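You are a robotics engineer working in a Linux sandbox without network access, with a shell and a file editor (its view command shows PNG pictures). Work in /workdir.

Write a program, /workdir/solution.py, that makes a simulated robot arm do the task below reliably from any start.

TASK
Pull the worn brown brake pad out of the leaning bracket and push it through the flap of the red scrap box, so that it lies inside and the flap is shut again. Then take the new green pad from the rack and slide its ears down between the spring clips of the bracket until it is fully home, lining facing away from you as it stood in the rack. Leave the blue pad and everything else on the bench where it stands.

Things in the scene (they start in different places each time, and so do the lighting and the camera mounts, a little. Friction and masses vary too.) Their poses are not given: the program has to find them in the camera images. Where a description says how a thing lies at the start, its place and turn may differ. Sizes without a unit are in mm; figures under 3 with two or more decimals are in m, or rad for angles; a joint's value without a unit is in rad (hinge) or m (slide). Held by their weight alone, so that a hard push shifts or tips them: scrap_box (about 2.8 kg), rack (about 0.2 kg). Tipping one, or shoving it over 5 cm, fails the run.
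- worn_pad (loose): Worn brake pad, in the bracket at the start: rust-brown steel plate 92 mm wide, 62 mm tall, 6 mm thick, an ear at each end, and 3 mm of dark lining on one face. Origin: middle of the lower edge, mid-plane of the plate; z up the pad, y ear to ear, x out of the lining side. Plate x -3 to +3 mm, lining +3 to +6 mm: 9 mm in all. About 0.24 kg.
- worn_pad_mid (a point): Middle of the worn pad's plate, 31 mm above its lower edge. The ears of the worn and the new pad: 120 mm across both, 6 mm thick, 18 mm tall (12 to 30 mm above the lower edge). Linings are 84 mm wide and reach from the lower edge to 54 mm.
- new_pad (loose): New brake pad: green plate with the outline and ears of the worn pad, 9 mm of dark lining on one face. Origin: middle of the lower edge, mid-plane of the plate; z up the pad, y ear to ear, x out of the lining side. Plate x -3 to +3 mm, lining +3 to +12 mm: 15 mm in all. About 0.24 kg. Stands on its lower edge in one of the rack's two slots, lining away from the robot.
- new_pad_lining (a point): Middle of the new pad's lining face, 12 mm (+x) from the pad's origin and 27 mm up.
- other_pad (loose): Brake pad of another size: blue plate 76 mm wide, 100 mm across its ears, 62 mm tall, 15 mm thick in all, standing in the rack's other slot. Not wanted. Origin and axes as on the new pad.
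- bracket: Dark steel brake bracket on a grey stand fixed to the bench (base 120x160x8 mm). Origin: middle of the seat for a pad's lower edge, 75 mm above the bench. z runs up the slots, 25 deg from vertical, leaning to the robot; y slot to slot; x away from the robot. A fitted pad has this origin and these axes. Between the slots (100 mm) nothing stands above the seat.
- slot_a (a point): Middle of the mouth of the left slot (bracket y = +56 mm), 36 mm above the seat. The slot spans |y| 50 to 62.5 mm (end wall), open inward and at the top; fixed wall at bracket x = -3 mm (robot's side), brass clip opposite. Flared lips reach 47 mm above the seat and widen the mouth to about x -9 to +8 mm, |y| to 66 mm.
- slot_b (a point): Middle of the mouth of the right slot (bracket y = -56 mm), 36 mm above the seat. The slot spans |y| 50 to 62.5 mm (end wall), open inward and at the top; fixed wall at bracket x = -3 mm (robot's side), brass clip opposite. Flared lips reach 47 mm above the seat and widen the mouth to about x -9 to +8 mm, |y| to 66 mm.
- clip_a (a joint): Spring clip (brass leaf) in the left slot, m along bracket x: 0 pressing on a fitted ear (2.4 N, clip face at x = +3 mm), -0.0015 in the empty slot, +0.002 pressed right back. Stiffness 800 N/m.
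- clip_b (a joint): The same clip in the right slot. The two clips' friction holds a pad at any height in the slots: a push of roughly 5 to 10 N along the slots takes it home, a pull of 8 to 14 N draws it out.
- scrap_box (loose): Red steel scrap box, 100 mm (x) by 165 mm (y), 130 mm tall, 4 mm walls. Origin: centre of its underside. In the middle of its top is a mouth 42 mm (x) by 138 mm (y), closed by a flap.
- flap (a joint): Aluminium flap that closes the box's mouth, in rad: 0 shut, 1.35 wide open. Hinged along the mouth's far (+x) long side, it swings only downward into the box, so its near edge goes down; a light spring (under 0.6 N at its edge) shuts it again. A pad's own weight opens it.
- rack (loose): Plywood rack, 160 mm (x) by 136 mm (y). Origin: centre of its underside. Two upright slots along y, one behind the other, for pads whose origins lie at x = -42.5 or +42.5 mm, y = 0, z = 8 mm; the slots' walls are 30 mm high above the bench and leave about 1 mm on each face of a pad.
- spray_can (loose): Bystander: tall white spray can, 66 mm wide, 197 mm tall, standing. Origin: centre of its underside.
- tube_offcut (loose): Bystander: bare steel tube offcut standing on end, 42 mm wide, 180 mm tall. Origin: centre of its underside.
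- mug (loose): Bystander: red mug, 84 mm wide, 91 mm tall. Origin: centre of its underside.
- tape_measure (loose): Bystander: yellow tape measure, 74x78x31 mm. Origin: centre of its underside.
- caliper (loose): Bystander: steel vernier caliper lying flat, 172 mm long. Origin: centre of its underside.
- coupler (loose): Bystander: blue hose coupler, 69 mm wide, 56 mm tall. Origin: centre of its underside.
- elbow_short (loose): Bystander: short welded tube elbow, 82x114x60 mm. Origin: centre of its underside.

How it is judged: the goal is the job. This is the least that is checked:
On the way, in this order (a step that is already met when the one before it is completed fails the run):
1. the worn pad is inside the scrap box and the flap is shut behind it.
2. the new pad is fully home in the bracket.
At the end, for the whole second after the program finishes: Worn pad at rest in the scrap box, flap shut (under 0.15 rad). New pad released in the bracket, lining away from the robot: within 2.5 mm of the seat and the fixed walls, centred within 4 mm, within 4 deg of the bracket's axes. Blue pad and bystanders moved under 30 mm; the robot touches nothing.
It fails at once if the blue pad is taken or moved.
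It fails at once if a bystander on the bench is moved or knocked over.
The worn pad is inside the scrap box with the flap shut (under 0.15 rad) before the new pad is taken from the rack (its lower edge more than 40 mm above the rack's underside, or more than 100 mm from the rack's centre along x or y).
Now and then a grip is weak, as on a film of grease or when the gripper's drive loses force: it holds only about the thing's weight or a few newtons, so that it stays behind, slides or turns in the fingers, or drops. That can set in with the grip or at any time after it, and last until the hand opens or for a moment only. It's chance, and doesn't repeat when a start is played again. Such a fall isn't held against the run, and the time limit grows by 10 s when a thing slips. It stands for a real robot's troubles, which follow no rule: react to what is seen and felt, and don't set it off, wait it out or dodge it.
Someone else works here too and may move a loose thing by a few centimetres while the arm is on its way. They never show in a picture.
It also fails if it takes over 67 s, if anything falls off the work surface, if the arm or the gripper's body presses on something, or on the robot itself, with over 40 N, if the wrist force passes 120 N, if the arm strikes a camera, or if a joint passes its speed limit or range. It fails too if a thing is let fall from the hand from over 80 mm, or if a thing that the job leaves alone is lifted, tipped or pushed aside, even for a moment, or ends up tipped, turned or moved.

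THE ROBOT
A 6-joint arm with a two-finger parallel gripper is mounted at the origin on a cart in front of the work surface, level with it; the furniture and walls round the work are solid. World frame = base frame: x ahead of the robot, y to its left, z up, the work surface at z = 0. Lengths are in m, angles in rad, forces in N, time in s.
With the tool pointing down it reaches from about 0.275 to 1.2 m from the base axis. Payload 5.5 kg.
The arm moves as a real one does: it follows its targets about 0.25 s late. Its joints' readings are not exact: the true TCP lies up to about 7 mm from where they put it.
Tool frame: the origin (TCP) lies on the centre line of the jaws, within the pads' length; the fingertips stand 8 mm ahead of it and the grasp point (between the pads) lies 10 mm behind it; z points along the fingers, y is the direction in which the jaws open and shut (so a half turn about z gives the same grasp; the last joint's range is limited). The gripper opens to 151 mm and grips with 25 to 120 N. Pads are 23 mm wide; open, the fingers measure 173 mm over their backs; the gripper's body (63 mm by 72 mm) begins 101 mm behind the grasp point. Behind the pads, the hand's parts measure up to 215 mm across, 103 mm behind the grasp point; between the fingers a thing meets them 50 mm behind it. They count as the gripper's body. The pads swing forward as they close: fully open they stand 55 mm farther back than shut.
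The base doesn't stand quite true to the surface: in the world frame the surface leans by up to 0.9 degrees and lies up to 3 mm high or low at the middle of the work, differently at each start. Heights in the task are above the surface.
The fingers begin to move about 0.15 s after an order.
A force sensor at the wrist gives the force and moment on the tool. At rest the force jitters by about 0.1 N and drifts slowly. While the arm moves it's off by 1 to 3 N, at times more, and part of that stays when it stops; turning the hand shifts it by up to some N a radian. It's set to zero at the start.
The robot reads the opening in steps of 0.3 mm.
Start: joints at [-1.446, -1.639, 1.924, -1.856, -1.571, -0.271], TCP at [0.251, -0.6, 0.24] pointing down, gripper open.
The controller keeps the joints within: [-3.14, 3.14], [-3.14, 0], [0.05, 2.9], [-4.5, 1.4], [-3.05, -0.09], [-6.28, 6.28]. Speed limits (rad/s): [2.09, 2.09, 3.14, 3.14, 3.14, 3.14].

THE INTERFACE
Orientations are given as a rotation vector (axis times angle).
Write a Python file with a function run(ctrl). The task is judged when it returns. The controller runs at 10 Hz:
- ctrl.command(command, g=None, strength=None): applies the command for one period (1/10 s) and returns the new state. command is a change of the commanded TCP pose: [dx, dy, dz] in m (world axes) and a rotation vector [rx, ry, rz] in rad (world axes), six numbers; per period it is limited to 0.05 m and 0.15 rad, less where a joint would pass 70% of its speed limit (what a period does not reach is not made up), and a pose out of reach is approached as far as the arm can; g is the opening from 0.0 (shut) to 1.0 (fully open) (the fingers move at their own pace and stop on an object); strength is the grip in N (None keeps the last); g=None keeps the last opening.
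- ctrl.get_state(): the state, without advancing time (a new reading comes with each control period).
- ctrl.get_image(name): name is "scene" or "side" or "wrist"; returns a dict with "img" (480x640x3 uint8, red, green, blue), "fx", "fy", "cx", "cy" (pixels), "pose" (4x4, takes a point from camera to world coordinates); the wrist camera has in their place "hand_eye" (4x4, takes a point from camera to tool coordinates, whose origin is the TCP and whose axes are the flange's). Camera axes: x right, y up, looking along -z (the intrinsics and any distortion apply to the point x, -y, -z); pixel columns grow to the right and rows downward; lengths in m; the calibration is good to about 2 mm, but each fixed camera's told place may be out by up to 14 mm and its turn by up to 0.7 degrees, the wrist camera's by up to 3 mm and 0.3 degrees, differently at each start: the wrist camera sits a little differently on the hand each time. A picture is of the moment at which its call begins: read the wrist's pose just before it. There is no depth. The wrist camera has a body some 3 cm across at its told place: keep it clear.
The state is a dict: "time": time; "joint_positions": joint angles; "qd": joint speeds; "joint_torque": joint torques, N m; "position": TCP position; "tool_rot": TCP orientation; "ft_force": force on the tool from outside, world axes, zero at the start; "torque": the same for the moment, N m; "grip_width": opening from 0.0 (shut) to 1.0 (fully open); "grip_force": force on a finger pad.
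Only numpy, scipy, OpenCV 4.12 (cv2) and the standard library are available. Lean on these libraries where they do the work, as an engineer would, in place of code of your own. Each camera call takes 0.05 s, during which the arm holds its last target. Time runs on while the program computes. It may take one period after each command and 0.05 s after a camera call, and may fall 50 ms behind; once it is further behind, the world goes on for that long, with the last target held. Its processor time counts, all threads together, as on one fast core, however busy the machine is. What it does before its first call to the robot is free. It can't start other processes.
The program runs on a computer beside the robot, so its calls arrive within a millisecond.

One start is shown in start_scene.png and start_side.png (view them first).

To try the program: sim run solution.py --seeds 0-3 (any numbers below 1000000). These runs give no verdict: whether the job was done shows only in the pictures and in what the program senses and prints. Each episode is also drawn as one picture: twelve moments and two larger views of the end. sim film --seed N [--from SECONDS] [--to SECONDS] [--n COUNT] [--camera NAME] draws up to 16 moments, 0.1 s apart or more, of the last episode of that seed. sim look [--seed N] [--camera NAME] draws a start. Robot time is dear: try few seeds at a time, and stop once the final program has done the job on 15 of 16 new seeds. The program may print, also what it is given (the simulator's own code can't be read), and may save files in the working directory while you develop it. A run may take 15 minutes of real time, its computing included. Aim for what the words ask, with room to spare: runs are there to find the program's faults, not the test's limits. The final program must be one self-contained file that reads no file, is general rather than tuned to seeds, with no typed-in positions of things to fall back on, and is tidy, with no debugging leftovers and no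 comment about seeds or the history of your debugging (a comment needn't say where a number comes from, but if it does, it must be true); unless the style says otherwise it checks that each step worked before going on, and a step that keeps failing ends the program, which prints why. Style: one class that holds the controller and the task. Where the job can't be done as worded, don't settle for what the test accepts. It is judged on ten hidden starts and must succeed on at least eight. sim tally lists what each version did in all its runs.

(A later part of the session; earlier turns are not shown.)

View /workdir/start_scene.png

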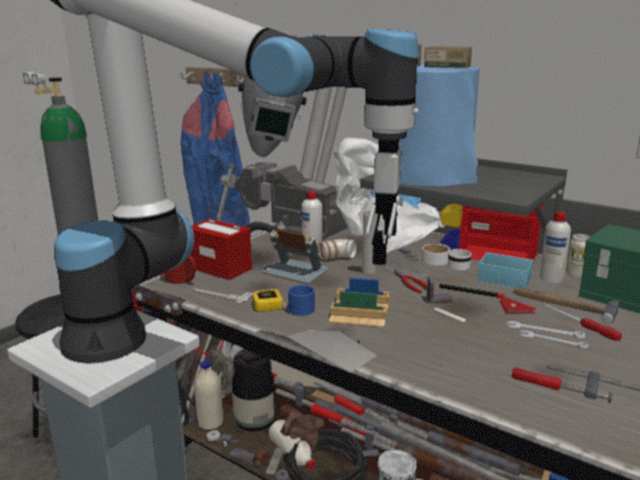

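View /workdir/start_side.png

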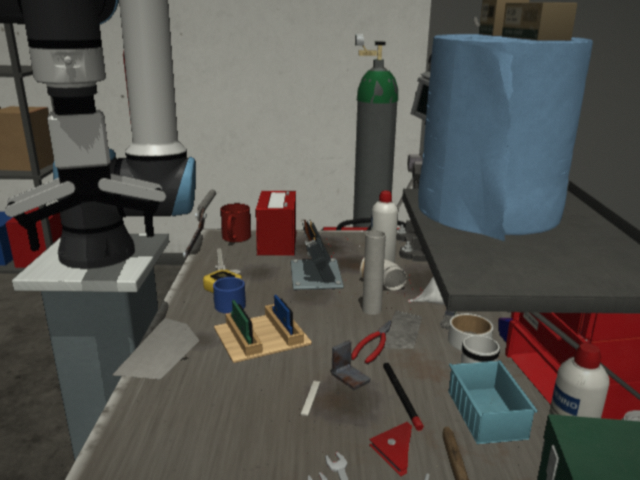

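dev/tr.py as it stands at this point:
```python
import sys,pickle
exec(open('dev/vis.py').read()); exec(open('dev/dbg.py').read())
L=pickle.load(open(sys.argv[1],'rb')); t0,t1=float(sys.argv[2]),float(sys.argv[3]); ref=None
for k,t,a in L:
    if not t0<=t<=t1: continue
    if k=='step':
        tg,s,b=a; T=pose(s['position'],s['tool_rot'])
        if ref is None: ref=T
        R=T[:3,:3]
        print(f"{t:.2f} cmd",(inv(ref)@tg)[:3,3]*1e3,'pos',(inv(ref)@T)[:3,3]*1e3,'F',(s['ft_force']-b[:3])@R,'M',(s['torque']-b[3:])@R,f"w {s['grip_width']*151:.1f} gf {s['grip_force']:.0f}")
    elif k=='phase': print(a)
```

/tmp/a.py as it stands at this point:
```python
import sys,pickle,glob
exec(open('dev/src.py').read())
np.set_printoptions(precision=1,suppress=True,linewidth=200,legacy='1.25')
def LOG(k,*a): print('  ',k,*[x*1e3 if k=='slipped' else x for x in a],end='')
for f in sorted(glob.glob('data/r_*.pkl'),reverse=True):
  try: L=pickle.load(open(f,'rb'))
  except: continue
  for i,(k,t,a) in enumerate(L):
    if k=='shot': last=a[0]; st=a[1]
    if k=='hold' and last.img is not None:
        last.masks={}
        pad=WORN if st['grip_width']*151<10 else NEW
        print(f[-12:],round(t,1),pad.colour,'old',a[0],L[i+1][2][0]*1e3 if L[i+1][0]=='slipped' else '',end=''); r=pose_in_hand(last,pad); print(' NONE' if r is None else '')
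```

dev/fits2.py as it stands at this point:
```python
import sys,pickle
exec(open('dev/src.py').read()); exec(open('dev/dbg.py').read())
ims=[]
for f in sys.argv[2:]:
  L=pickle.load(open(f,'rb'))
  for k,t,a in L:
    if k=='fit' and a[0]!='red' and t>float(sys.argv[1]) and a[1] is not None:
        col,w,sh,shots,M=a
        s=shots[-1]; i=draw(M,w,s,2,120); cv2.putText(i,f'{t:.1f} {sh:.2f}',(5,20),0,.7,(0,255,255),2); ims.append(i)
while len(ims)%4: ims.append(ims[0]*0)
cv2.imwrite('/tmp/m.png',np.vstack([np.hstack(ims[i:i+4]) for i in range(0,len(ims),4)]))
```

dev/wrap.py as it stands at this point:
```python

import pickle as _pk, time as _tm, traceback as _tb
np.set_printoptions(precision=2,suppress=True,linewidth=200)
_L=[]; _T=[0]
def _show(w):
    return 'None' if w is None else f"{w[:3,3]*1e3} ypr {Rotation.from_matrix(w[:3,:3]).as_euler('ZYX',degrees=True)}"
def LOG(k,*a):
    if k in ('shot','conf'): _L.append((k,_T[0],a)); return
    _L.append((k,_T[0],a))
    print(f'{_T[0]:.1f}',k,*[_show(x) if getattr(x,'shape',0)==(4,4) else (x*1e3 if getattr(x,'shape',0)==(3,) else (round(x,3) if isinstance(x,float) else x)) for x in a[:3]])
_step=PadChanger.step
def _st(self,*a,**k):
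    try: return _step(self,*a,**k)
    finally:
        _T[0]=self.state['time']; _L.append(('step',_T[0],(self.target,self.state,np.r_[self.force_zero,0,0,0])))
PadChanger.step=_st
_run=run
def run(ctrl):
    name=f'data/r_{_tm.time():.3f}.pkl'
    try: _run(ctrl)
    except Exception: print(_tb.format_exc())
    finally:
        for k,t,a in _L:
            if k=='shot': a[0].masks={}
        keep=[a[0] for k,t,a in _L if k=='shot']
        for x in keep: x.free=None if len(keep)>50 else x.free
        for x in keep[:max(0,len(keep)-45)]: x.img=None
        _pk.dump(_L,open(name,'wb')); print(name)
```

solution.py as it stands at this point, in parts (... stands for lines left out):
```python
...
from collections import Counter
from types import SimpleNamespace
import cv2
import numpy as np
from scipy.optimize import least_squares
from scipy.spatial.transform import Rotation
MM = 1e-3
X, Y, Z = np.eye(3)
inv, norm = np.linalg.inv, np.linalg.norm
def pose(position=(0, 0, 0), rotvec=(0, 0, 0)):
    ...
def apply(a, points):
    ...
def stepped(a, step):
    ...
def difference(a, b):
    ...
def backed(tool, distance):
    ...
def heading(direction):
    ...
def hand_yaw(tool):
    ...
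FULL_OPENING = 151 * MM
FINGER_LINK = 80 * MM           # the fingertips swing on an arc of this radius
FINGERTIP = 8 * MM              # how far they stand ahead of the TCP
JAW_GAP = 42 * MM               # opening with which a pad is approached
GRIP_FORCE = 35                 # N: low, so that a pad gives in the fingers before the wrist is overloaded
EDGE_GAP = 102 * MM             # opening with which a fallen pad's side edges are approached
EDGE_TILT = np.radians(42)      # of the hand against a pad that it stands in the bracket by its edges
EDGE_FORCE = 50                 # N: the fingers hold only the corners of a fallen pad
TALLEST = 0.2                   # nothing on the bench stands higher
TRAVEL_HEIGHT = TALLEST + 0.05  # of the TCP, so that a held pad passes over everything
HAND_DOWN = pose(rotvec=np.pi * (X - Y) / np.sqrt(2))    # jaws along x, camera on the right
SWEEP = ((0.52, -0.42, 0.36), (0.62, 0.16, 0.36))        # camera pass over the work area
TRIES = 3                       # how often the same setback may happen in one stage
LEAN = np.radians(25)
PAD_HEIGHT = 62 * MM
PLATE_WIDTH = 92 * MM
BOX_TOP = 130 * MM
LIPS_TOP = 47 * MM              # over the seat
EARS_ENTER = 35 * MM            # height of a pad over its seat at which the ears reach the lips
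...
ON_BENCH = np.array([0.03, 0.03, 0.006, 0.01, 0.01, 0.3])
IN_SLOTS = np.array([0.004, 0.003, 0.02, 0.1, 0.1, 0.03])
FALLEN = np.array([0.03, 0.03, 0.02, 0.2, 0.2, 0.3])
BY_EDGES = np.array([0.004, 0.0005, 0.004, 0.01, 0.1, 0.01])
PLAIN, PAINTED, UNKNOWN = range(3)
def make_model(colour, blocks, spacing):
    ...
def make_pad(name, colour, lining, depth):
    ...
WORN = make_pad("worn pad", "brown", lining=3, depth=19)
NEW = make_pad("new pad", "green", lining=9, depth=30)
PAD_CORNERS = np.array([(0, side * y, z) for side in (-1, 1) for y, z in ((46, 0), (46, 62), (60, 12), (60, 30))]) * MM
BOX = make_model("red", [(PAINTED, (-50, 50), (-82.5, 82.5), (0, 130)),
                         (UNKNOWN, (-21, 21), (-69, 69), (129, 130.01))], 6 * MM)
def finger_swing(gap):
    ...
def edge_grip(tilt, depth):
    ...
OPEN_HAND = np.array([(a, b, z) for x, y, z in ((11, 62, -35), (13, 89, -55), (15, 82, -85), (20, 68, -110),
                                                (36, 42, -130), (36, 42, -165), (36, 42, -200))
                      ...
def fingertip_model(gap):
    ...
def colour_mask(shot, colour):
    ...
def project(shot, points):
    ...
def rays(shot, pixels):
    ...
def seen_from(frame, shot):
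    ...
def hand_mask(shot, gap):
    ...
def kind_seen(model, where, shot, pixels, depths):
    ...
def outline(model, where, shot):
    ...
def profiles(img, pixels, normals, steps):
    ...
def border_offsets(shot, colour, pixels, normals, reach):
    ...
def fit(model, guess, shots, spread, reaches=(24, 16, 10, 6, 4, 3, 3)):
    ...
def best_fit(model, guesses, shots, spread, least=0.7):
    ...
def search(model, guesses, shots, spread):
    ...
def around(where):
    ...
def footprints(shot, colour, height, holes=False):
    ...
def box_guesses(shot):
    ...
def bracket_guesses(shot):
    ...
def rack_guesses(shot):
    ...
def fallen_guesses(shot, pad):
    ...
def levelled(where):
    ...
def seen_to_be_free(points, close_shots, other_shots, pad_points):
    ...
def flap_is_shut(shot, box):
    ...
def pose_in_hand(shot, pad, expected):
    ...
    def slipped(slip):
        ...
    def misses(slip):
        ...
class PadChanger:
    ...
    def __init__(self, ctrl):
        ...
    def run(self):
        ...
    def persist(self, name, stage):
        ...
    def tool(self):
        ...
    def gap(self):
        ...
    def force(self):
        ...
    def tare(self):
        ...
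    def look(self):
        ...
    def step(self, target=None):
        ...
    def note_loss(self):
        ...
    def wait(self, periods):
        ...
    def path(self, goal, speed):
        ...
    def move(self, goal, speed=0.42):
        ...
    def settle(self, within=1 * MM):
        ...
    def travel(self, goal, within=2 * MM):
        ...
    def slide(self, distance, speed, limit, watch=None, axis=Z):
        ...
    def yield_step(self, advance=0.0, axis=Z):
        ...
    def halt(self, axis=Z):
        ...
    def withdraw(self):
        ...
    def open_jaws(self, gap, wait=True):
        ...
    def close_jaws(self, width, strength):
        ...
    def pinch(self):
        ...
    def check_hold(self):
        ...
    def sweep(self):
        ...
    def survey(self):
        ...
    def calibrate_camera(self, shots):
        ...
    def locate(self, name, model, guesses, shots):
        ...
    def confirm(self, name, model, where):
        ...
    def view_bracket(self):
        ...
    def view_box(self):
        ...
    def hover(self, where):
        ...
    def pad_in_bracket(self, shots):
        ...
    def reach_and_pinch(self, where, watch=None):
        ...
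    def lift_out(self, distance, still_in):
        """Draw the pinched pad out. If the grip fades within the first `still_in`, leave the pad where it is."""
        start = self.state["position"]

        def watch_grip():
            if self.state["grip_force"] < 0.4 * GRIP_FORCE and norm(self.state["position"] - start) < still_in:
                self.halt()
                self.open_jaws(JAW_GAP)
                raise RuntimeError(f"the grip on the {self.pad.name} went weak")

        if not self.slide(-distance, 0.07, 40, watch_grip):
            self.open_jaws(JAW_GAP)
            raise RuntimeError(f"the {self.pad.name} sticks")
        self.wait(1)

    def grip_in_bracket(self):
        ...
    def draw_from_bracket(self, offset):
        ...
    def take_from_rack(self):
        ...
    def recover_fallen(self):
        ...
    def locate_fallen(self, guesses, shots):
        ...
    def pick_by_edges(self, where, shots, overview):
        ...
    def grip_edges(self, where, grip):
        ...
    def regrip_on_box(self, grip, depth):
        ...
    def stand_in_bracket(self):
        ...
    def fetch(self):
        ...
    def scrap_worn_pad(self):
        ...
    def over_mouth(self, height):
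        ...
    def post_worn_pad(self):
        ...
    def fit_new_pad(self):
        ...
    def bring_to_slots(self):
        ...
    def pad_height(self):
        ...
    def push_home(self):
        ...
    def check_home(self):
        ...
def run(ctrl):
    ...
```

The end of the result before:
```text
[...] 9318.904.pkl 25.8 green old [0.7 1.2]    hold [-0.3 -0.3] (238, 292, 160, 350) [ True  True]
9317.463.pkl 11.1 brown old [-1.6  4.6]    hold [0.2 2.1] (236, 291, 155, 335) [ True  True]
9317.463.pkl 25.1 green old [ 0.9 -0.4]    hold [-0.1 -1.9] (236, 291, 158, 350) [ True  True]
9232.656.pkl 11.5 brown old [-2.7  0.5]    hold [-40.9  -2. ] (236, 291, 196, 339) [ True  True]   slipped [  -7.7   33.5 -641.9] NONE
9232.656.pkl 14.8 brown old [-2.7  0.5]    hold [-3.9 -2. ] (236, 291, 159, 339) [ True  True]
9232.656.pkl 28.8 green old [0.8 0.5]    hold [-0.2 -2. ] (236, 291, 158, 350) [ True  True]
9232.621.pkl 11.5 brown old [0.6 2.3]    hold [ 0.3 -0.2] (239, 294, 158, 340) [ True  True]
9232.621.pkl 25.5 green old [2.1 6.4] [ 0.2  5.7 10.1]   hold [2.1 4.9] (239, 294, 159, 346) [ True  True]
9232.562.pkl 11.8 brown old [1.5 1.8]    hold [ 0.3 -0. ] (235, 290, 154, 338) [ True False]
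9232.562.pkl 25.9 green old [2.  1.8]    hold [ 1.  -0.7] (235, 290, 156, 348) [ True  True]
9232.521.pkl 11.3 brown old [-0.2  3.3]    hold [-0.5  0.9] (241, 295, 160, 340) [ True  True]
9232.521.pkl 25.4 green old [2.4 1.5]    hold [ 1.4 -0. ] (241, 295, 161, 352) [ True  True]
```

```bash
cd /workdir; python3 dev/tr.py data/r_1799223166.491.pkl 8.3 11.9; cat > /tmp/a.py <<'E'
import sys,pickle,glob
exec(open('dev/src.py').read())
LOG=lambda *a:None
ims=[]
for f,T in (('3166.491',11.8),('9232.656',11.5),('2606.351',12.3),('2606.353',11.1),('9335.940',11.6),('3166.126',12.9)):
  L=pickle.load(open(glob.glob(f'data/r_*{f}.pkl')[0],'rb'))
  for k,t,a in L:
    if k=='shot': last=a[0]
    if k=='hold' and abs(t-T)<.1:
        s=seen_from(last.tool,last); s.masks={}
        p=project(s,apply(inv(WORN.pinch),PAD_CORNERS)); print(f,s.camera[:3,3]*1e3,p[:,1].round())
        up=lambda x:cv2.resize(x,None,fx=4,fy=4,interpolation=cv2.INTER_NEAREST)
        i=up(np.clip(s.img[140:360,325:385,::-1]*1.8,0,255).astype(np.uint8))
        m=up(colour_mask(s,'brown')[140:360,325:385])
        cv2.drawContours(i,cv2.findContours(m,cv2.RETR_LIST,cv2.CHAIN_APPROX_NONE)[0],-1,(255,0,0),1)
        for q in p: cv2.circle(i,tuple(((q-(325,140)+.5)*4).astype(int)),3,(0,255,0),-1)
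        ims.append(i)
cv2.imwrite('/tmp/m.png',np.hstack(ims))
E
python3 /tmp/a.py
```

View /tmp/m.png

```text
8.30 cmd [-0.1   0.    8.69] pos [ 0.  0. -0.] F [-0.06 -1.31  1.17] M [-1.33 -0.01  0.02] w 41.9 gf 0
8.40 cmd [-0.1   0.    8.69] pos [-0.09  0.06  4.21] F [0.34 0.23 0.77] M [-1.33 -0.02  0.02] w 41.9 gf 0
8.50 cmd [-0.1   0.    8.69] pos [-0.09  0.04  6.45] F [0.25 0.23 0.59] M [-1.34 -0.01  0.02] w 41.9 gf 0
8.60 cmd [-0.1   0.    8.69] pos [-0.11  0.03  7.62] F [0.17 0.45 0.21] M [-1.32 -0.02  0.01] w 41.9 gf 0
8.70 cmd [-0.1   0.    8.69] pos [-0.1   0.03  8.19] F [0.74 0.08 0.1 ] M [-1.33 -0.02  0.01] w 41.9 gf 0
8.80 cmd [-0.1   0.    8.69] pos [-0.1  -0.    8.44] F [0.57 0.1  0.23] M [-1.33 -0.02  0.02] w 35.8 gf 0
8.90 cmd [-0.1   0.    8.69] pos [-0.11  0.02  8.59] F [0.51 0.05 0.25] M [-1.33 -0.02  0.01] w 19.6 gf 0
9.00 cmd [-0.1   0.    8.69] pos [ 0.18 -0.43  8.28] F [ -1.4    1.94 -12.05] M [-2.62 -0.88  0.08] w 6.4 gf 35
9.10 cmd [-0.1   0.    8.69] pos [ 0.23 -0.37  8.27] F [ -1.95   2.47 -12.59] M [-2.34 -0.98  0.09] w 6.4 gf 35
9.20 cmd [-0.12  0.04  1.81] pos [ 0.21 -0.25  8.13] F [ 2.42 -1.72  3.91] M [-0.62  0.7   0.08] w 6.1 gf 35
9.30 cmd [-0.1   0.02 -5.06] pos [-0.22 -0.04  6.29] F [ 0.47 -2.81  5.99] M [-0.05  0.03  0.08] w 6.1 gf 35
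9.40 cmd [ -0.1    0.   -11.94] pos [-0.22 -0.05  2.04] F [ 1.07 -2.83  5.03] M [-0.07 -0.02  0.06] w 5.6 gf 35
9.50 cmd [ -0.09  -0.03 -18.81] pos [-0.21 -0.   -3.48] F [-0.15 -1.69  4.96] M [-0.46 -0.01  0.05] w 4.7 gf 36
9.60 cmd [ -0.09  -0.03 -25.69] pos [-0.18 -0.16 -9.76] F [ 0.37 -3.01  5.74] M [ 0.23 -0.03  0.03] w 3.9 gf 36
9.70 cmd [ -0.08  -0.06 -32.56] pos [ -0.1   -0.29 -16.38] F [ 0.48 -3.57  4.73] M [ 0.39 -0.01  0.03] w 3.9 gf 36
9.80 cmd [ -0.07  -0.12 -39.44] pos [ -0.04  -0.39 -23.16] F [ 0.48 -4.33  5.59] M [ 0.62 -0.01  0.03] w 3.9 gf 36
9.90 cmd [ -0.06  -0.24 -46.31] pos [  0.06  -0.4  -30.02] F [1.78 0.05 2.28] M [-1.38  0.45 -0.04] w 2.8 gf 51
10.00 cmd [ -0.06  -0.24 -46.31] pos [ -0.09   0.11 -36.36] F [0.3  0.96 2.44] M [-1.85 -0.01  0.02] w 2.8 gf 51
10.10 cmd [  0.04  -7.96 -63.04] pos [ -0.13  -0.15 -41.55] F [0.11 2.19 3.35] M [-1.95 -0.03  0.01] w 2.8 gf 51
10.20 cmd [  0.25 -23.41 -96.5 ] pos [ -0.25  -2.62 -49.68] F [-0.07  2.37  6.8 ] M [-2.09 -0.04  0.02] w 2.8 gf 51
10.30 cmd [   0.35  -31.14 -113.22] pos [  0.3   -9.85 -65.88] F [-0.31  1.14  3.6 ] M [-1.89 -0.    0.01] w 2.8 gf 51
10.40 cmd [ -11.11  -26.2  -116.15] pos [  0.57 -18.64 -84.9 ] F [ 1.24 -0.05  1.8 ] M [-1.64  0.18 -0.  ] w 2.8 gf 51
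10.50 cmd [ -34.05  -16.31 -122.  ] pos [ -3.4  -23.04 -99.42] F [2.37 0.66 1.98] M [-1.6   0.33  0.01] w 2.8 gf 51
10.60 cmd [ -68.45   -1.48 -130.77] pos [ -14.98  -21.5  -109.5 ] F [3.81 0.88 2.56] M [-1.59  0.41  0.01] w 2.8 gf 51
10.70 cmd [-102.86   13.34 -139.55] pos [ -35.78  -14.89 -117.95] F [2.56 1.07 0.5 ] M [-1.53  0.28  0.  ] w 2.8 gf 51
10.80 cmd [-137.26   28.17 -148.32] pos [ -63.45   -4.72 -126.08] F [ 0.37  0.97 -0.32] M [-1.38  0.13  0.  ] w 2.8 gf 51
10.90 cmd [-171.66   43.   -157.1 ] pos [ -94.92    7.58 -134.31] F [1.59 0.18 1.33] M [-1.21  0.04  0.01] w 2.8 gf 51
11.00 cmd [-206.06   57.83 -165.87] pos [-128.21   21.11 -142.69] F [2.07 1.21 2.73] M [-1.    0.    0.01] w 2.8 gf 51
11.10 cmd [-240.47   72.66 -174.65] pos [-162.29   35.34 -151.19] F [1.82 2.55 3.98] M [-0.79 -0.    0.  ] w 2.8 gf 51
11.20 cmd [-263.4    82.54 -180.5 ] pos [-196.21   49.79 -159.78] F [ 0.87 -0.58  4.23] M [-0.55 -0.21  0.01] w 2.8 gf 51
11.30 cmd [-274.87   87.49 -183.42] pos [-226.09   63.1  -167.77] F [-1.34  1.14  2.24] M [-0.34 -0.37  0.01] w 2.8 gf 51
11.40 cmd [-274.87   87.49 -183.42] pos [-248.38   73.63 -174.33] F [-2.19 -0.57  1.53] M [-0.22 -0.47 -0.  ] w 2.8 gf 51
11.50 cmd [-274.87   87.49 -183.42] pos [-261.73   80.4  -178.61] F [-0.01  0.08  1.98] M [-0.12 -0.34 -0.  ] w 2.8 gf 51
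11.60 cmd [-274.87   87.49 -183.42] pos [-268.59   84.11 -180.96] F [-0.4  -0.56  2.8 ] M [-0.06 -0.19  0.  ] w 2.8 gf 51
11.70 cmd [-274.87   87.49 -183.42] pos [-271.95   86.02 -182.16] F [ 0.16 -0.07  2.64] M [-0.03 -0.11  0.  ] w 2.8 gf 51
11.80 cmd [-274.87   87.49 -183.42] pos [-273.53   86.93 -182.76] F [ 0.31 -0.36  2.62] M [-0.01 -0.05 -0.  ] w 2.8 gf 51
3166.491 [  99.5498772   -17.62916997 -214.88823478] [175. 198. 157. 162. 292. 340. 316. 330.]
9232.656 [  98.09756412  -20.98313897 -214.88734765] [172. 195. 155. 159. 291. 339. 315. 328.]
2606.351 [  99.40858956  -20.205486   -214.88769805] [174. 197. 157. 161. 292. 340. 316. 330.]
2606.353 [  99.49883272  -20.24078931 -214.88902249] [175. 197. 157. 161. 292. 340. 316. 330.]
9335.940 [ 100.1648011   -19.37826575 -214.88865866] [175. 199. 158. 163. 293. 341. 317. 331.]
3166.126 [  99.80586765  -21.08366091 -214.88878292] [175. 198. 157. 162. 293. 341. 317. 330.]
```

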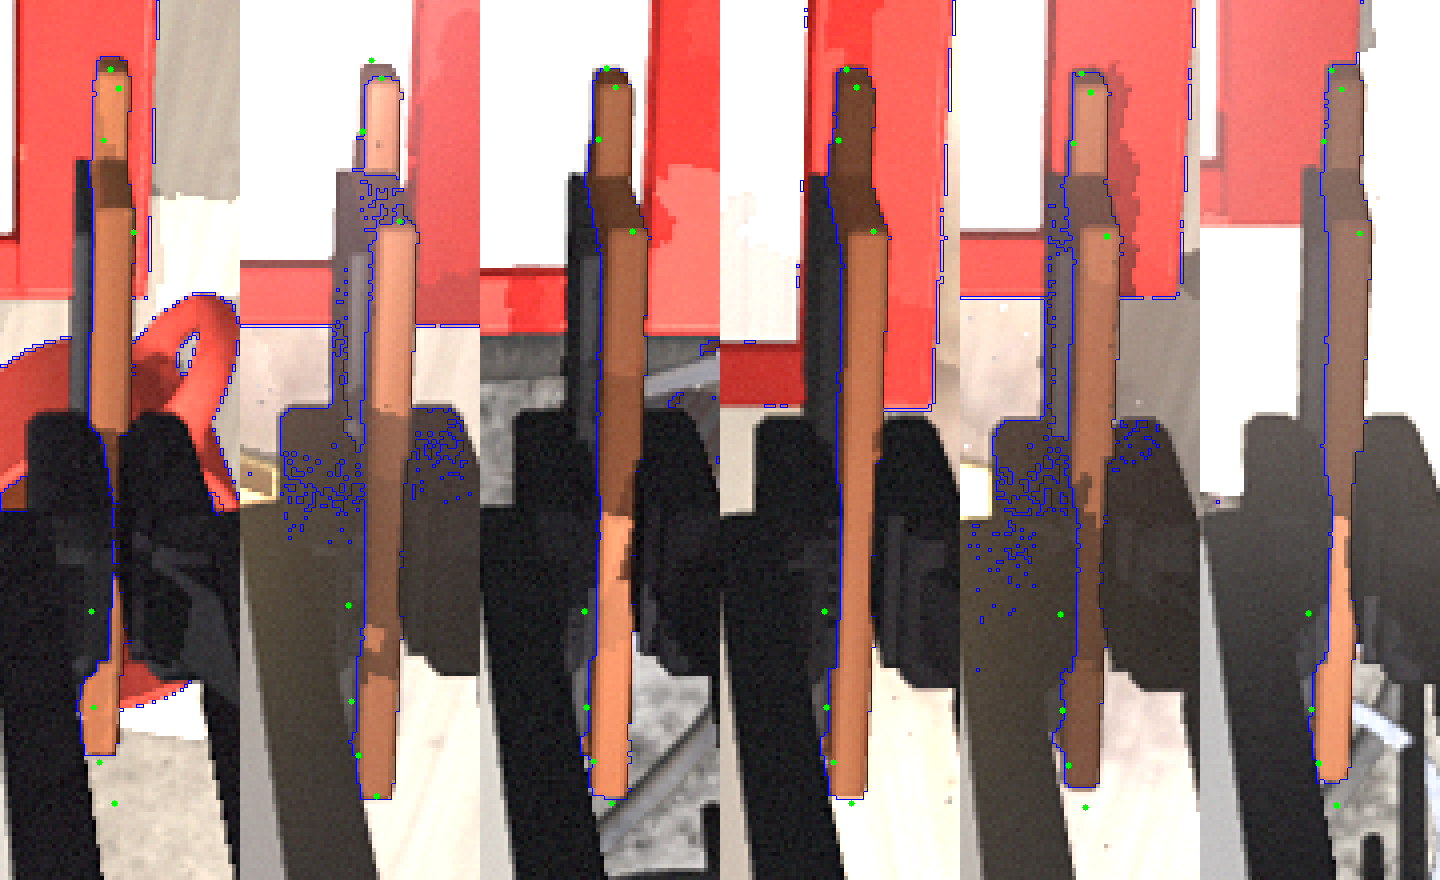

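```bash
cd /workdir; sed -i 's/np.flatnonzero(np.diff(rows) > 8) + 1) if first in part/np.flatnonzero(np.diff(rows) > 18) + 1) if first in part/' dev/src.py; cat dev/src.py dev/wrap.py > dev/d.py; sim run dev/d.py --seeds 25,103 | grep -v " survey\| cal "
```

```text
seed 25: ran (40.2 s, 0.4 s of it while the program computed)
  peaks (forces smoothed over 0.04 s; joint_speed as a share of its limit): {'wrist_N': 33.64, 'joint_speed': 0.42}
  printed:
    5.5 fit brown [ 566.46 -286.41   78.5 ] ypr [ -4.81 -24.95  -0.1 ] 1.0
    6.8 fit brown [ 566.52 -286.54   79.46] ypr [ -4.4  -24.88  -0.36] 1.0
    11.2 hold [-0.66 -0.  ] (np.int64(238), np.int64(293), np.int64(158), np.int64(340)) [ True False]
    11.2 fit red [454.29 -69.64   4.8 ] ypr [ 9.77  0.08 -0.19] 0.956
    12.3 fit red [453.67 -70.31   4.87] ypr [ 9.77  0.37 -0.49] 0.969
    16.6 fit red [454.36 -69.29   4.68] ypr [ 9.8  -0.01 -0.  ] 1.0
    17.9 fit green [678.02 -21.78   9.81] ypr [-10.48   0.01  -0.03] 0.969
    19.5 fit green [677.18 -21.78  12.05] ypr [-10.49   0.18  -0.11] 0.981
    24.5 hold [ 1.12 -0.01] (np.int64(238), np.int64(293), np.int64(159), np.int64(350)) [ True  True]
    29.2 seat True -0.009
    30.5 hold [0.12 3.99] (np.int64(238), np.int64(293), np.int64(160), np.int64(346)) [ True  True]
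    33.4 seat True -0.009
    34.7 hold [0.12 4.99] (np.int64(238), np.int64(293), np.int64(160), np.int64(345)) [ True  True]
    35.3 seat False 0.006
    36.0 seat2 0.006
    38.8 fit green [-0.63 -0.6   0.65] ypr [ 0.13  0.81 -0.3 ] 0.993
    Done: the worn pad is in the scrap box and the new pad is home.
    data/r_1799223420.961.pkl
seed 103: ran (42.29 s, 0.39 s of it while the program computed)
  peaks (forces smoothed over 0.04 s; joint_speed as a share of its limit): {'wrist_N': 29.74, 'joint_speed': 0.49}; upsets: ['scrap_box was moved 18 mm at 11.5 s']
  printed:
    6.0 fit brown [ 461.75 -491.41   74.29] ypr [ 12.19 -25.    -0.04] 1.0
    7.2 fit brown [ 461.68 -491.44   74.45] ypr [ 12.42 -24.87  -0.15] 0.963
    12.3 hold [-0.26  0.32] (np.int64(239), np.int64(293), np.int64(158), np.int64(339)) [ True  True]
    12.3 fit red [523.21  -5.15   0.07] ypr [ 5.36 -0.54  0.03] 0.912
    13.6 fit red [523.42  -5.56   0.31] ypr [ 5.41 -0.56 -0.09] 0.971
    17.9 fit red [522.17  -5.5    0.4 ] ypr [ 5.39 -0.04  0.02] 1.0
    19.5 fit green [ 528.86 -232.84    7.56] ypr [16.7  -0.12 -0.03] 1.0
    21.3 fit green [ 529.33 -231.97    5.75] ypr [16.68 -0.18 -0.  ] 1.0
    23.9 s, trying to fit the new pad: the grip on the new pad went weak.
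    26.4 fit green [ 528.27 -233.02    6.69] ypr [16.48 -0.17  0.01] 1.0
    28.2 fit green [ 528.36 -231.86    5.68] ypr [16.62 -0.22  0.03] 0.972
    33.0 hold [ 1.54 -1.66] (np.int64(239), np.int64(293), np.int64(159), np.int64(352)) [ True  True]
    37.1 seat False -0.002
    38.1 seat2 -0.002
    40.9 fit green [-0.78 -1.89  0.16] ypr [ 0.2   0.74 -0.83] 0.993
    Done: the worn pad is in the scrap box and the new pad is home.
    data/r_1799223420.961.pkl
seed 25 drawn, picture: /workdir/pics/film_76_25.png
seed 103 drawn, picture: /workdir/pics/film_76_103.png
2 run
```

```bash
cd /workdir; ls -t data/*.pkl | head -3; python3 dev/tr.py data/r_1799223420.961.pkl 25.5 37 | cut -c1-140; sed -i 's/{_tm.time():.3f}.pkl/{_tm.time():.6f}.pkl/' dev/wrap.py
```

```text
data/r_1799223420.961.pkl
data/r_1799223166.126.pkl
data/r_1799223166.491.pkl
25.53 cmd [ 0.15 -0.31  5.63] pos [-0. -0. -0.] F [-0.12  0.74 -0.44] M [-1.78 -0.02  0.  ] w 13.1 gf 35
25.63 cmd [ 0.15 -0.31  8.47] pos [-0.01  0.01  2.38] F [ 0.27  0.09 -0.06] M [-1.79 -0.02  0.  ] w 13.1 gf 35
25.73 cmd [ 0.15 -0.31 11.32] pos [-0.01 -0.    4.95] F [-0.49  0.79  0.59] M [-1.78 -0.02  0.01] w 13.1 gf 35
25.83 cmd [ 0.15 -0.31 14.17] pos [ 0.02 -0.01  7.68] F [ 0.34  0.11 -0.09] M [-1.79 -0.02  0.01] w 13.1 gf 35
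25.93 cmd [ 0.15 -0.31 17.01] pos [-0.01  0.02 10.49] F [-0.35  0.21 -0.65] M [-1.79 -0.01  0.  ] w 13.1 gf 35
26.03 cmd [ 0.15 -0.31 19.86] pos [ 0.01 -0.01 13.29] F [0.46 0.01 0.  ] M [-1.78 -0.01  0.01] w 13.1 gf 35
26.13 cmd [ 0.15 -0.32 22.71] pos [ 0.22 -0.3  15.9 ] F [ 0.35 -0.44 -4.52] M [-1.63 -0.    0.05] w 13.1 gf 36
26.23 cmd [ 0.15 -0.32 25.55] pos [ 0.2  -0.29 18.76] F [-0.34 -0.39 -1.65] M [-1.37 -0.    0.04] w 13.1 gf 36
26.33 cmd [ 0.15 -0.32 28.4 ] pos [ 0.17 -0.29 21.62] F [-0.71 -0.69 -2.77] M [-1.4  -0.01  0.04] w 13.1 gf 36
26.43 cmd [ 0.16 -0.32 31.24] pos [ 0.16 -0.27 24.47] F [-1.09  0.08 -2.35] M [-1.43 -0.    0.04] w 13.1 gf 36
26.53 cmd [ 0.16 -0.32 34.09] pos [ 0.12 -0.23 27.36] F [-0.25 -0.15 -1.92] M [-1.46 -0.01  0.04] w 13.1 gf 36
26.63 cmd [ 0.16 -0.32 34.09] pos [ 0.14 -0.24 30.09] F [-0.26 -0.35 -1.42] M [-1.4  -0.01  0.03] w 13.1 gf 36
26.73 cmd [ 0.16 -0.32 34.09] pos [ 0.1  -0.24 32.02] F [-0.08 -0.06 -1.85] M [-1.31 -0.01  0.05] w 13.1 gf 36
26.83 cmd [ 0.16 -0.32 34.69] pos [ 0.09 -0.25 33.11] F [-0.06 -0.56 -2.12] M [-1.33 -0.04  0.04] w 13.1 gf 37
26.93 cmd [ 0.16 -0.32 35.29] pos [ 0.1  -0.27 33.84] F [ 0.14 -0.64 -1.89] M [-1.31 -0.04  0.04] w 13.1 gf 37
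27.03 cmd [ 0.16 -0.32 35.89] pos [ 0.13 -0.28 34.46] F [ 0.25 -0.7  -2.14] M [-1.36 -0.03  0.05] w 13.1 gf 37
27.13 cmd [ 0.16 -0.32 36.49] pos [ 0.13 -0.26 35.08] F [-0.02 -0.82 -2.12] M [-1.36 -0.01  0.05] w 13.1 gf 37
27.23 cmd [ 0.16 -0.32 37.09] pos [ 0.11 -0.27 35.69] F [-0.26 -0.76 -2.36] M [-1.38 -0.    0.04] w 13.1 gf 37
27.33 cmd [ 0.16 -0.32 37.69] pos [ 0.12 -0.27 36.29] F [-0.   -0.74 -2.18] M [-1.37 -0.01  0.04] w 13.1 gf 37
27.43 cmd [ 0.16 -0.32 38.29] pos [ 0.11 -0.26 36.89] F [-0.13 -0.46 -2.14] M [-1.38 -0.01  0.05] w 13.1 gf 37
27.53 cmd [ 0.16 -0.32 38.89] pos [ 0.1  -0.27 37.49] F [ 0.06 -0.32 -1.88] M [-1.39 -0.02  0.04] w 13.1 gf 37
27.63 cmd [ 0.16 -0.32 39.49] pos [ 0.12 -0.25 38.1 ] F [-0.25 -0.22 -2.06] M [-1.38 -0.01  0.04] w 13.1 gf 37
27.73 cmd [ 0.16 -0.32 40.09] pos [ 0.13 -0.27 38.66] F [-0.81  1.26 -6.07] M [-1.96 -0.27  0.05] w 13.1 gf 38
27.83 cmd [ 0.16 -0.33 40.69] pos [ 0.24 -0.27 39.2 ] F [-0.37  1.27 -6.45] M [-2.06 -0.11  0.05] w 13.1 gf 38
27.93 cmd [ 0.16 -0.33 41.29] pos [ 0.27 -0.28 39.77] F [-0.29  1.39 -6.5 ] M [-2.08 -0.05  0.04] w 13.1 gf 39
28.03 cmd [ 0.16 -0.33 41.89] pos [ 0.27 -0.28 40.39] F [-0.25  1.42 -6.65] M [-2.1  -0.03  0.05] w 13.1 gf 40
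28.13 cmd [ 0.16 -0.33 42.49] pos [ 0.27 -0.29 40.99] F [-0.72  1.66 -6.83] M [-2.11 -0.02  0.05] w 13.1 gf 41
28.23 cmd [ 0.16 -0.33 43.09] pos [ 0.28 -0.29 41.58] F [-0.51  2.05 -6.63] M [-2.11 -0.01  0.04] w 13.1 gf 41
28.33 cmd [ 0.16 -0.33 43.69] pos [ 0.29 -0.29 42.17] F [-0.18  2.13 -7.04] M [-2.13 -0.02  0.04] w 13.1 gf 42
28.43 cmd [ 0.16 -0.33 44.29] pos [ 0.3  -0.29 42.76] F [-0.22  1.82 -7.23] M [-2.15 -0.02  0.04] w 13.1 gf 43
28.53 cmd [ 0.16 -0.33 44.89] pos [ 0.27 -0.28 43.38] F [-0.18  1.79 -6.96] M [-2.15 -0.02  0.03] w 13.1 gf 44
28.63 cmd [ 0.16 -0.33 45.49] pos [ 0.3  -0.28 43.98] F [-0.36  2.11 -7.14] M [-2.14 -0.01  0.04] w 13.1 gf 45
28.73 cmd [ 0.16 -0.33 46.09] pos [ 0.31 -0.31 44.57] F [-0.36  1.75 -6.93] M [-2.16 -0.02  0.04] w 13.1 gf 46
28.83 cmd [ 0.16 -0.33 46.69] pos [ 0.29 -0.29 45.17] F [-0.17  2.19 -7.11] M [-2.19 -0.01  0.04] w 13.1 gf 46
28.93 cmd [ 0.16 -0.33 47.29] pos [ 0.29 -0.3  45.76] F [-0.11  1.97 -7.27] M [-2.21 -0.03  0.03] w 13.1 gf 47
29.03 cmd [ 0.16 -0.33 47.89] pos [ 0.29 -0.27 46.38] F [-0.56  2.19 -7.32] M [-2.24 -0.02  0.04] w 13.1 gf 48
29.13 cmd [ 0.16 -0.33 48.49] pos [ 0.3  -0.26 46.97] F [-0.49  2.2  -7.17] M [-2.27 -0.02  0.04] w 13.1 gf 49
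29.23 cmd [ 0.16 -0.33 49.09] pos [ 0.28 -0.26 47.59] F [-0.64  2.1  -7.29] M [-2.32 -0.01  0.03] w 13.1 gf 50
29.33 cmd [ 0.16 -0.33 49.09] pos [ 0.39 -0.35 48.  ] F [ -5.08   7.69 -28.14] M [-4.63 -1.9   0.01] w 13.1 gf 54
29.43 cmd [ 0.16 -0.33 49.09] pos [ 0.25 -0.25 48.51] F [-0.2  -0.44 -2.31] M [-1.39 -0.05  0.01] w 19.6 gf 0
29.53 cmd [ 0.16 -0.33 45.34] pos [ 0.18 -0.29 48.72] F [ 0.11 -1.   -2.36] M [-1.34 -0.02  0.01] w 21.0 gf 0
29.63 cmd [ 0.16 -0.32 37.84] pos [ 0.13 -0.23 47.56] F [ 0.06 -1.2  -2.07] M [-1.33 -0.02  0.01] w 21.0 gf 0
29.73 cmd [ 0.16 -0.32 34.09] pos [ 0.13 -0.25 44.21] F [ 0.58 -1.33 -2.37] M [-1.34 -0.03  0.01] w 21.0 gf 0
29.83 cmd [ 0.16 -0.32 34.09] pos [ 0.21 -0.36 40.14] F [ 0.02 -1.36 -2.72] M [-1.34 -0.02  0.02] w 21.0 gf 0
29.93 cmd [ 0.16 -0.32 34.09] pos [ 0.23 -0.4  37.22] F [ 0.13 -0.69 -2.8 ] M [-1.33 -0.02  0.01] w 21.0 gf 0
30.03 cmd [ 0.16 -0.32 34.09] pos [ 0.21 -0.4  35.61] F [ 0.11 -0.22 -2.63] M [-1.34 -0.02  0.01] w 21.0 gf 0
30.13 cmd [ 0.16 -0.32 34.09] pos [ 0.18 -0.36 34.81] F [ 0.02 -0.5  -2.64] M [-1.33 -0.02  0.01] w 21.0 gf 0
30.23 cmd [ 0.16 -0.32 34.09] pos [ 0.2  -0.36 34.4 ] F [-0.3  -0.63 -2.37] M [-1.34 -0.02  0.01] w 21.0 gf 0
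30.33 cmd [ 0.16 -0.32 34.09] pos [ 0.17 -0.32 34.23] F [ -0.87   7.69 -10.97] M [-4.47 -0.35  0.02] w 14.8 gf 5
30.43 cmd [ 0.12 -0.01 34.09] pos [ 0.4  -0.35 33.94] F [ -0.99   3.58 -12.03] M [-2.94 -0.38  0.  ] w 13.1 gf 34
30.53 cmd [ 0.1   0.06 34.09] pos [ 0.37 -0.26 33.93] F [ 0.53  0.97 -6.25] M [-2.04  0.19  0.04] w 12.9 gf 35
30.68 cmd [ 0.1   0.06 34.09] pos [ 0.38 -0.19 33.93] F [ 1.24 -0.47 -3.64] M [-1.37  0.56  0.04] w 12.9 gf 35
30.78 cmd [ 0.1   0.06 34.09] pos [ 0.37 -0.16 33.93] F [ 1.59 -1.02 -2.81] M [-1.15  0.64  0.04] w 12.9 gf 35
30.88 cmd [ 0.1   0.06 34.09] pos [ 0.37 -0.16 33.91] F [ 1.62 -1.1  -2.62] M [-1.08  0.66  0.05] w 12.9 gf 35
30.98 cmd [ 0.1   0.06 34.69] pos [ 0.35 -0.13 33.95] F [ 1.24 -0.6  -4.6 ] M [-1.28  0.43  0.05] w 12.9 gf 35
31.08 cmd [ 0.1   0.06 35.29] pos [ 0.26 -0.17 34.12] F [-0.32 -0.17 -6.14] M [-1.42 -0.    0.06] w 12.9 gf 35
31.18 cmd [ 0.1   0.06 35.89] pos [ 0.28 -0.16 34.48] F [-0.17 -0.25 -6.33] M [-1.37 -0.04  0.05] w 12.9 gf 36
31.28 cmd [ 0.1   0.06 36.49] pos [ 0.3  -0.17 34.96] F [-0.2  -0.17 -6.18] M [-1.37 -0.03  0.05] w 12.9 gf 36
31.38 cmd [ 0.1   0.06 37.09] pos [ 0.29 -0.16 35.51] F [-0.37 -0.1  -6.62] M [-1.36 -0.02  0.05] w 12.9 gf 37
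31.48 cmd [ 0.1   0.06 37.69] pos [ 0.29 -0.14 36.09] F [-0.2  -0.16 -6.82] M [-1.38 -0.02  0.05] w 12.9 gf 38
31.58 cmd [ 0.1   0.06 38.29] pos [ 0.28 -0.16 36.68] F [-0.33 -0.35 -6.59] M [-1.38 -0.02  0.05] w 12.9 gf 38
31.68 cmd [ 0.1   0.06 38.89] pos [ 0.31 -0.18 37.25] F [-0.27 -0.23 -6.49] M [-1.39 -0.02  0.05] w 12.9 gf 39
31.78 cmd [ 0.1   0.06 39.49] pos [ 0.3  -0.16 37.87] F [-0.49  0.21 -6.28] M [-1.39 -0.03  0.05] w 12.9 gf 40
31.88 cmd [ 0.1   0.06 40.09] pos [ 0.32 -0.15 38.45] F [-0.15  0.14 -6.26] M [-1.4  -0.02  0.05] w 12.9 gf 41
31.98 cmd [ 0.1   0.06 40.69] pos [ 0.31 -0.16 39.05] F [ 0.15  0.59 -6.66] M [-1.4  -0.02  0.05] w 12.9 gf 42
32.08 cmd [ 0.1   0.06 41.29] pos [ 0.33 -0.18 39.63] F [-0.08  0.67 -6.71] M [-1.41 -0.02  0.06] w 12.9 gf 42
32.18 cmd [ 0.1   0.06 41.89] pos [ 0.33 -0.18 40.23] F [-0.03  0.25 -6.67] M [-1.43 -0.03  0.05] w 12.9 gf 43
32.28 cmd [ 0.1   0.06 42.49] pos [ 0.33 -0.17 40.84] F [-0.16  0.2  -6.8 ] M [-1.45 -0.03  0.04] w 12.9 gf 44
32.38 cmd [ 0.1   0.06 43.09] pos [ 0.31 -0.17 41.45] F [ 0.21 -0.06 -6.99] M [-1.47 -0.03  0.04] w 12.9 gf 45
32.48 cmd [ 0.1   0.06 43.69] pos [ 0.31 -0.16 42.05] F [-0.11 -0.25 -7.35] M [-1.48 -0.02  0.05] w 12.9 gf 46
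32.58 cmd [ 0.1   0.06 44.29] pos [ 0.33 -0.17 42.63] F [ 0.12 -0.25 -7.52] M [-1.5  -0.03  0.05] w 12.9 gf 47
32.68 cmd [ 0.1   0.06 44.89] pos [ 0.33 -0.16 43.24] F [-0.07 -0.41 -7.51] M [-1.51 -0.02  0.04] w 12.9 gf 48
32.78 cmd [ 0.1   0.06 45.49] pos [ 0.34 -0.18 43.83] F [-0.05 -0.35 -7.6 ] M [-1.52 -0.03  0.05] w 12.9 gf 49
32.88 cmd [ 0.11  0.05 46.09] pos [ 0.32 -0.17 44.44] F [ 0.18 -0.45 -7.6 ] M [-1.51 -0.02  0.05] w 12.9 gf 50
32.98 cmd [ 0.11  0.05 46.69] pos [ 0.33 -0.17 45.04] F [-0.06 -0.2  -7.7 ] M [-1.53 -0.02  0.05] w 12.9 gf 50
33.08 cmd [ 0.11  0.05 47.29] pos [ 0.35 -0.18 45.63] F [-0.05 -0.45 -7.9 ] M [-1.54 -0.03  0.05] w 12.9 gf 51
33.18 cmd [ 0.11  0.05 47.89] pos [ 0.34 -0.16 46.24] F [-0.09 -0.   -7.54] M [-1.57 -0.02  0.05] w 13.1 gf 52
33.28 cmd [ 0.11  0.05 48.49] pos [ 0.32 -0.12 46.86] F [ 0.13  0.39 -6.84] M [-1.64  0.02  0.05] w 13.4 gf 46
33.38 cmd [ 0.11  0.05 49.09] pos [ 0.32 -0.12 47.47] F [ 0.32  0.17 -7.19] M [-1.67 -0.    0.05] w 13.4 gf 46
33.48 cmd [ 0.11  0.05 49.09] pos [ 0.32 -0.1  48.05] F [ 0.32  0.16 -6.67] M [-1.69 -0.01  0.04] w 13.4 gf 46
33.58 cmd [ 0.11  0.05 49.09] pos [ 0.15  0.08 48.61] F [ 0.12 -0.92 -2.75] M [-1.35 -0.05  0.01] w 19.6 gf 0
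33.68 cmd [ 0.1   0.06 45.34] pos [ 0.11  0.1  48.74] F [ 0.16 -0.71 -2.54] M [-1.34 -0.02  0.  ] w 21.0 gf 0
33.78 cmd [ 0.1   0.06 37.84] pos [ 0.08  0.16 47.56] F [-0.15 -1.06 -2.57] M [-1.35 -0.02  0.01] w 21.0 gf 0
33.88 cmd [ 0.1   0.06 34.09] pos [ 0.09  0.16 44.23] F [ 0.16 -0.43 -2.84] M [-1.34 -0.03  0.  ] w 21.0 gf 0
33.98 cmd [ 0.1   0.06 34.09] pos [ 0.15  0.02 40.13] F [-0.87 -1.43 -2.83] M [-1.33 -0.02  0.01] w 21.0 gf 0
34.08 cmd [ 0.1   0.06 34.09] pos [ 0.18 -0.03 37.21] F [-0.67 -0.74 -2.49] M [-1.33 -0.01  0.02] w 21.0 gf 0
34.18 cmd [ 0.1   0.06 34.09] pos [ 0.17 -0.   35.61] F [-0.14 -0.93 -2.7 ] M [-1.34 -0.02  0.01] w 21.0 gf 0
34.28 cmd [ 0.1   0.06 34.09] pos [ 0.13  0.02 34.81] F [-0.11 -1.02 -2.84] M [-1.33 -0.03  0.01] w 21.0 gf 0
34.38 cmd [ 0.1   0.06 34.09] pos [ 0.15  0.   34.39] F [-0.13 -0.68 -2.96] M [-1.34 -0.02  0.01] w 21.0 gf 0
34.48 cmd [ 0.1   0.06 34.09] pos [ 0.11  0.04 34.22] F [-0.63 -0.24 -7.78] M [-1.16 -0.18  0.04] w 14.8 gf 4
34.58 cmd [ 0.1   0.06 34.09] pos [ 0.33 -0.1  33.92] F [-0.3   1.57 -9.78] M [-2.1  -0.19  0.05] w 13.1 gf 35
34.68 cmd [ 0.1   0.06 34.09] pos [ 0.34 -0.09 33.9 ] F [ 0.19  1.01 -8.03] M [-1.88 -0.    0.04] w 13.1 gf 34
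34.83 cmd [ 0.1   0.06 34.09] pos [ 0.35 -0.11 33.89] F [ 0.42  0.74 -7.42] M [-1.77  0.11  0.03] w 13.1 gf 35
34.93 cmd [ 0.1   0.06 34.09] pos [ 0.33 -0.09 33.91] F [ 0.35  0.72 -7.3 ] M [-1.75  0.11  0.04] w 13.1 gf 35
35.03 cmd [ 0.1   0.06 34.09] pos [ 0.34 -0.09 33.9 ] F [ 0.5   0.58 -7.16] M [-1.73  0.13  0.03] w 13.1 gf 35
35.13 cmd [ 0.1   0.06 34.69] pos [ 0.34 -0.1  33.91] F [-0.09  1.24 -9.46] M [-1.98 -0.15  0.04] w 13.1 gf 35
35.23 cmd [ 0.1   0.06 35.29] pos [ 0.29 -0.18 34.  ] F [ -4.75   5.46 -23.54] M [-3.67 -1.91  0.04] w 13.1 gf 37
35.33 cmd [ 0.1   0.06 34.  ] pos [ 0.54 -0.32 34.03] F [ -5.21   7.37 -30.73] M [-4.54 -2.25  0.01] w 13.1 gf 38
35.43 cmd [ 0.1   0.06 34.  ] pos [ 0.56 -0.29 33.98] F [ -1.92   4.34 -18.84] M [-3.25 -0.83 -0.  ] w 13.1 gf 36
35.53 cmd [ 0.05  0.18 34.25] pos [ 0.56 -0.15 33.93] F [  1.14   2.73 -11.28] M [-2.61  0.32  0.04] w 13.1 gf 35
35.63 cmd [ 0.06  0.21 34.5 ] pos [ 0.57 -0.1  33.92] F [ 1.89  1.49 -9.05] M [-2.11  0.65  0.04] w 13.1 gf 35
35.73 cmd [ 0.06  0.21 34.75] pos [ 0.56 -0.12 33.95] F [  0.22   2.96 -14.51] M [-2.7  -0.02  0.03] w 13.1 gf 35
35.83 cmd [ 0.06  0.24 35.  ] pos [ 0.56 -0.15 34.  ] F [ -2.94   5.36 -23.99] M [-3.81 -1.27  0.04] w 13.1 gf 37
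35.93 cmd [-0.05  0.43 35.25] pos [ 0.59 -0.25 34.04] F [ -5.45   7.44 -32.62] M [-4.7  -2.23  0.02] w 13.1 gf 38
36.03 cmd [-0.05  0.43 34.05] pos [ 0.67 -0.3  34.07] F [ -5.6    7.78 -34.44] M [-4.83 -2.39  0.02] w 13.1 gf 38
36.13 cmd [-0.05  0.43 34.05] pos [ 0.71 -0.17 33.97] F [  0.88   2.57 -15.77] M [-2.62  0.15  0.02] w 13.1 gf 36
36.23 cmd [-0.05  0.43 34.05] pos [ 0.22  0.21 34.16] F [ 0.2  -0.68 -2.58] M [-1.34 -0.08  0.  ] w 19.3 gf 0
36.33 cmd [-0.05  0.43 34.05] pos [-0.01  0.38 34.17] F [ 0.23 -0.36 -2.47] M [-1.33 -0.04 -0.  ] w 35.5 gf 0
36.43 cmd [-0.05  0.43 34.05] pos [-0.05  0.42 34.11] F [ 0.36 -0.39 -2.29] M [-1.33 -0.04  0.01] w 41.9 gf 0
36.53 cmd [-0.05  0.43 24.05] pos [-0.1   0.5  33.77] F [ 0.37 -0.44 -2.26] M [-1.33 -0.03  0.01] w 41.9 gf 0
36.63 cmd [-0.06  0.44  4.05] pos [-0.13  0.63 30.28] F [-0.55 -0.25 -2.47] M [-1.35 -0.03  0.  ] w 41.9 gf 0
36.73 cmd [-0.06  0.45 -5.95] pos [ 0.    0.57 21.23] F [-0.07 -0.54 -2.77] M [-1.32 -0.01  0.01] w 41.9 gf 0
36.83 cmd [  0.14   0.2  -11.91] pos [ 0.26  0.29 10.1 ] F [-1.03 -1.54 -3.38] M [-1.33 -0.02  0.01] w 41.9 gf 0
36.93 cmd [  0.14   0.2  -11.91] pos [0.38 0.1  0.58] F [-0.57 -0.84 -4.58] M [-1.34 -0.02  0.01] w 41.9 gf 0
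```

```bash
cd /workdir; python3 - <<'E'
s=open('dev/src.py').read()
def r(a,b):
    global s
    assert s.count(a)==1,a
    s=s.replace(a,b)
r('if (np.abs(misses(np.zeros(3))) < (4, 6)).all():','if np.abs(misses(np.zeros(3))).max() < 4:')
r('''        """Draw the pinched pad out. If the grip fades within the first `still_in`, leave the pad where it is."""
        start = self.state["position"]

        def watch_grip():
            if self.state["grip_force"] < 0.4 * GRIP_FORCE and norm(self.state["position"] - start) < still_in:
''','''        """Draw the pinched pad out. If the grip fails within the first `still_in`, leave the pad where it is."""
        start, gap = self.state["position"], self.gap()

        def watch_grip():
            faded = self.state["grip_force"] < 0.4 * GRIP_FORCE
            off_lining = self.gap() < gap - 1.3 * MM
            if (faded or off_lining) and norm(self.state["position"] - start) < still_in:
''')
open('dev/src.py','w').write(s)
E
cat > /tmp/a.py <<'E'
import pickle,glob,numpy as np
exec(open('dev/src.py').read())
for f in sorted(glob.glob('data/r_*.pkl'),reverse=True)[:45]:
    try: L=pickle.load(open(f,'rb'))
    except: continue
    S=[a[1] for k,t,a in L if k=='step']; o=[]
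    for i in range(1,len(S)-8):
        if S[i]['grip_force']>24 and S[i-1]['grip_force']<=24 and S[i]['grip_width']*151<20 and S[i-3]['grip_width']*151>25:
            g=np.array([s['grip_width']*151 for s in S[i+1:i+7]]); o.append(f'{g[0]:.1f}:{g[0]-g.min():.1f}')
    print(f[-12:],*o,end=' | ')
E
python3 /tmp/a.py; grep -v "^ *LOG(" dev/src.py > solution.py; python3 -m py_compile solution.py; awk 'length>120' solution.py; sim run solution.py --seeds 104-107
```

```text
3420.961.pkl 6.4:0.3 13.1:0.0 | 3166.491.pkl 6.4:2.5 | 3166.126.pkl 6.1:0.0 13.4:0.0 | 2919.535.pkl | 2606.353.pkl 6.1:0.3 13.4:0.0 | 2606.351.pkl 6.4:0.3 13.4:0.0 | 2606.348.pkl 6.4:0.3 13.4:0.0 | 2323.557.pkl 6.4:0.0 6.1:2.2 6.4:0.6 13.4:0.0 | 2323.100.pkl 6.4:0.0 6.4:0.3 13.4:0.8 | 2160.192.pkl 6.4:0.3 13.4:0.0 | 2160.122.pkl 6.4:0.0 13.4:0.0 | 1885.632.pkl 6.1:0.0 | 1885.487.pkl 6.1:0.3 | 1885.434.pkl 6.4:0.3 6.1:0.0 5.9:0.0 13.1:0.0 | 1885.274.pkl 6.1:0.0 6.1:0.0 13.4:0.0 | 1655.337.pkl 6.1:0.0 | 1655.299.pkl 6.4:0.3 | 1391.094.pkl 6.1:0.0 13.4:0.0 | 1391.062.pkl 6.1:0.3 13.4:0.0 13.1:0.0 | 1197.836.pkl 6.4:0.3 | 1197.832.pkl 6.1:0.0 | 0840.974.pkl 6.1:0.0 13.4:0.0 | 0840.971.pkl 6.1:3.9 5.9:0.0 13.4:0.3 | 0380.345.pkl 6.7:0.3 13.4:0.0 13.1:0.0 | 0062.267.pkl 6.1:0.0 | 0062.265.pkl 6.1:0.0 13.4:0.0 | 0062.261.pkl 6.4:0.3 | 0062.258.pkl 6.4:0.0 | 9832.896.pkl 6.1:0.0 | 9832.735.pkl 6.4:0.3 | 9832.698.pkl 6.4:0.3 | 9650.377.pkl 6.4:0.3 | 9650.282.pkl 6.4:0.3 | 9650.278.pkl 6.1:0.0 | 9409.507.pkl 6.1:0.3 13.4:0.0 | 9406.776.pkl 6.1:0.0 13.4:0.0 | 9335.940.pkl 6.1:1.1 13.1:0.0 | 9328.319.pkl 6.1:0.3 13.4:0.0 | 9318.904.pkl 6.4:0.0 13.4:0.0 | 9317.463.pkl 6.1:0.0 13.4:0.0 | 9232.656.pkl 6.4:0.3 13.4:0.0 | 9232.621.pkl 6.4:0.3 13.4:0.0 | 9232.562.pkl 6.4:0.3 13.1:0.0 | 9232.521.pkl 6.1:0.0 13.4:0.0 | 8492.404.pkl 5.9:0.0 | seed 104: ran (33.51 s, 0.31 s of it while the program computed)
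  peaks (forces smoothed over 0.04 s; joint_speed as a share of its limit): {'wrist_N': 47.19, 'joint_speed': 0.32}
  printed:
    Done: the worn pad is in the scrap box and the new pad is home.
seed 105: ran (46.58 s, 0.28 s of it while the program computed)
  peaks (forces smoothed over 0.04 s; joint_speed as a share of its limit): {'wrist_N': 34.01, 'joint_speed': 0.46}; upsets: ['scrap_box was moved 29 mm at 12.1 s']
  printed:
    12.6 s, trying to scrap the worn pad: the scrap box is not where it was.
    36.3 s, trying to fit the new pad: the new pad is not fully home.
    Done: the worn pad is in the scrap box and the new pad is home.
seed 106: ran (32.9 s, 0.3 s of it while the program computed)
  peaks (forces smoothed over 0.04 s; joint_speed as a share of its limit): {'wrist_N': 43.2, 'joint_speed': 0.37}
  printed:
    Done: the worn pad is in the scrap box and the new pad is home.
seed 107: ran (34.61 s, 0.31 s of it while the program computed)
  peaks (forces smoothed over 0.04 s; joint_speed as a share of its limit): {'wrist_N': 28.37, 'joint_speed': 0.5}
  printed:
    Done: the worn pad is in the scrap box and the new pad is home.
seed 104 drawn, picture: /workdir/pics/film_80_104.png
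seed 105 drawn, picture: /workdir/pics/film_80_105.png
seed 106 drawn, picture: /workdir/pics/film_80_106.png
seed 107 drawn, picture: /workdir/pics/film_80_107.png
4 run
```

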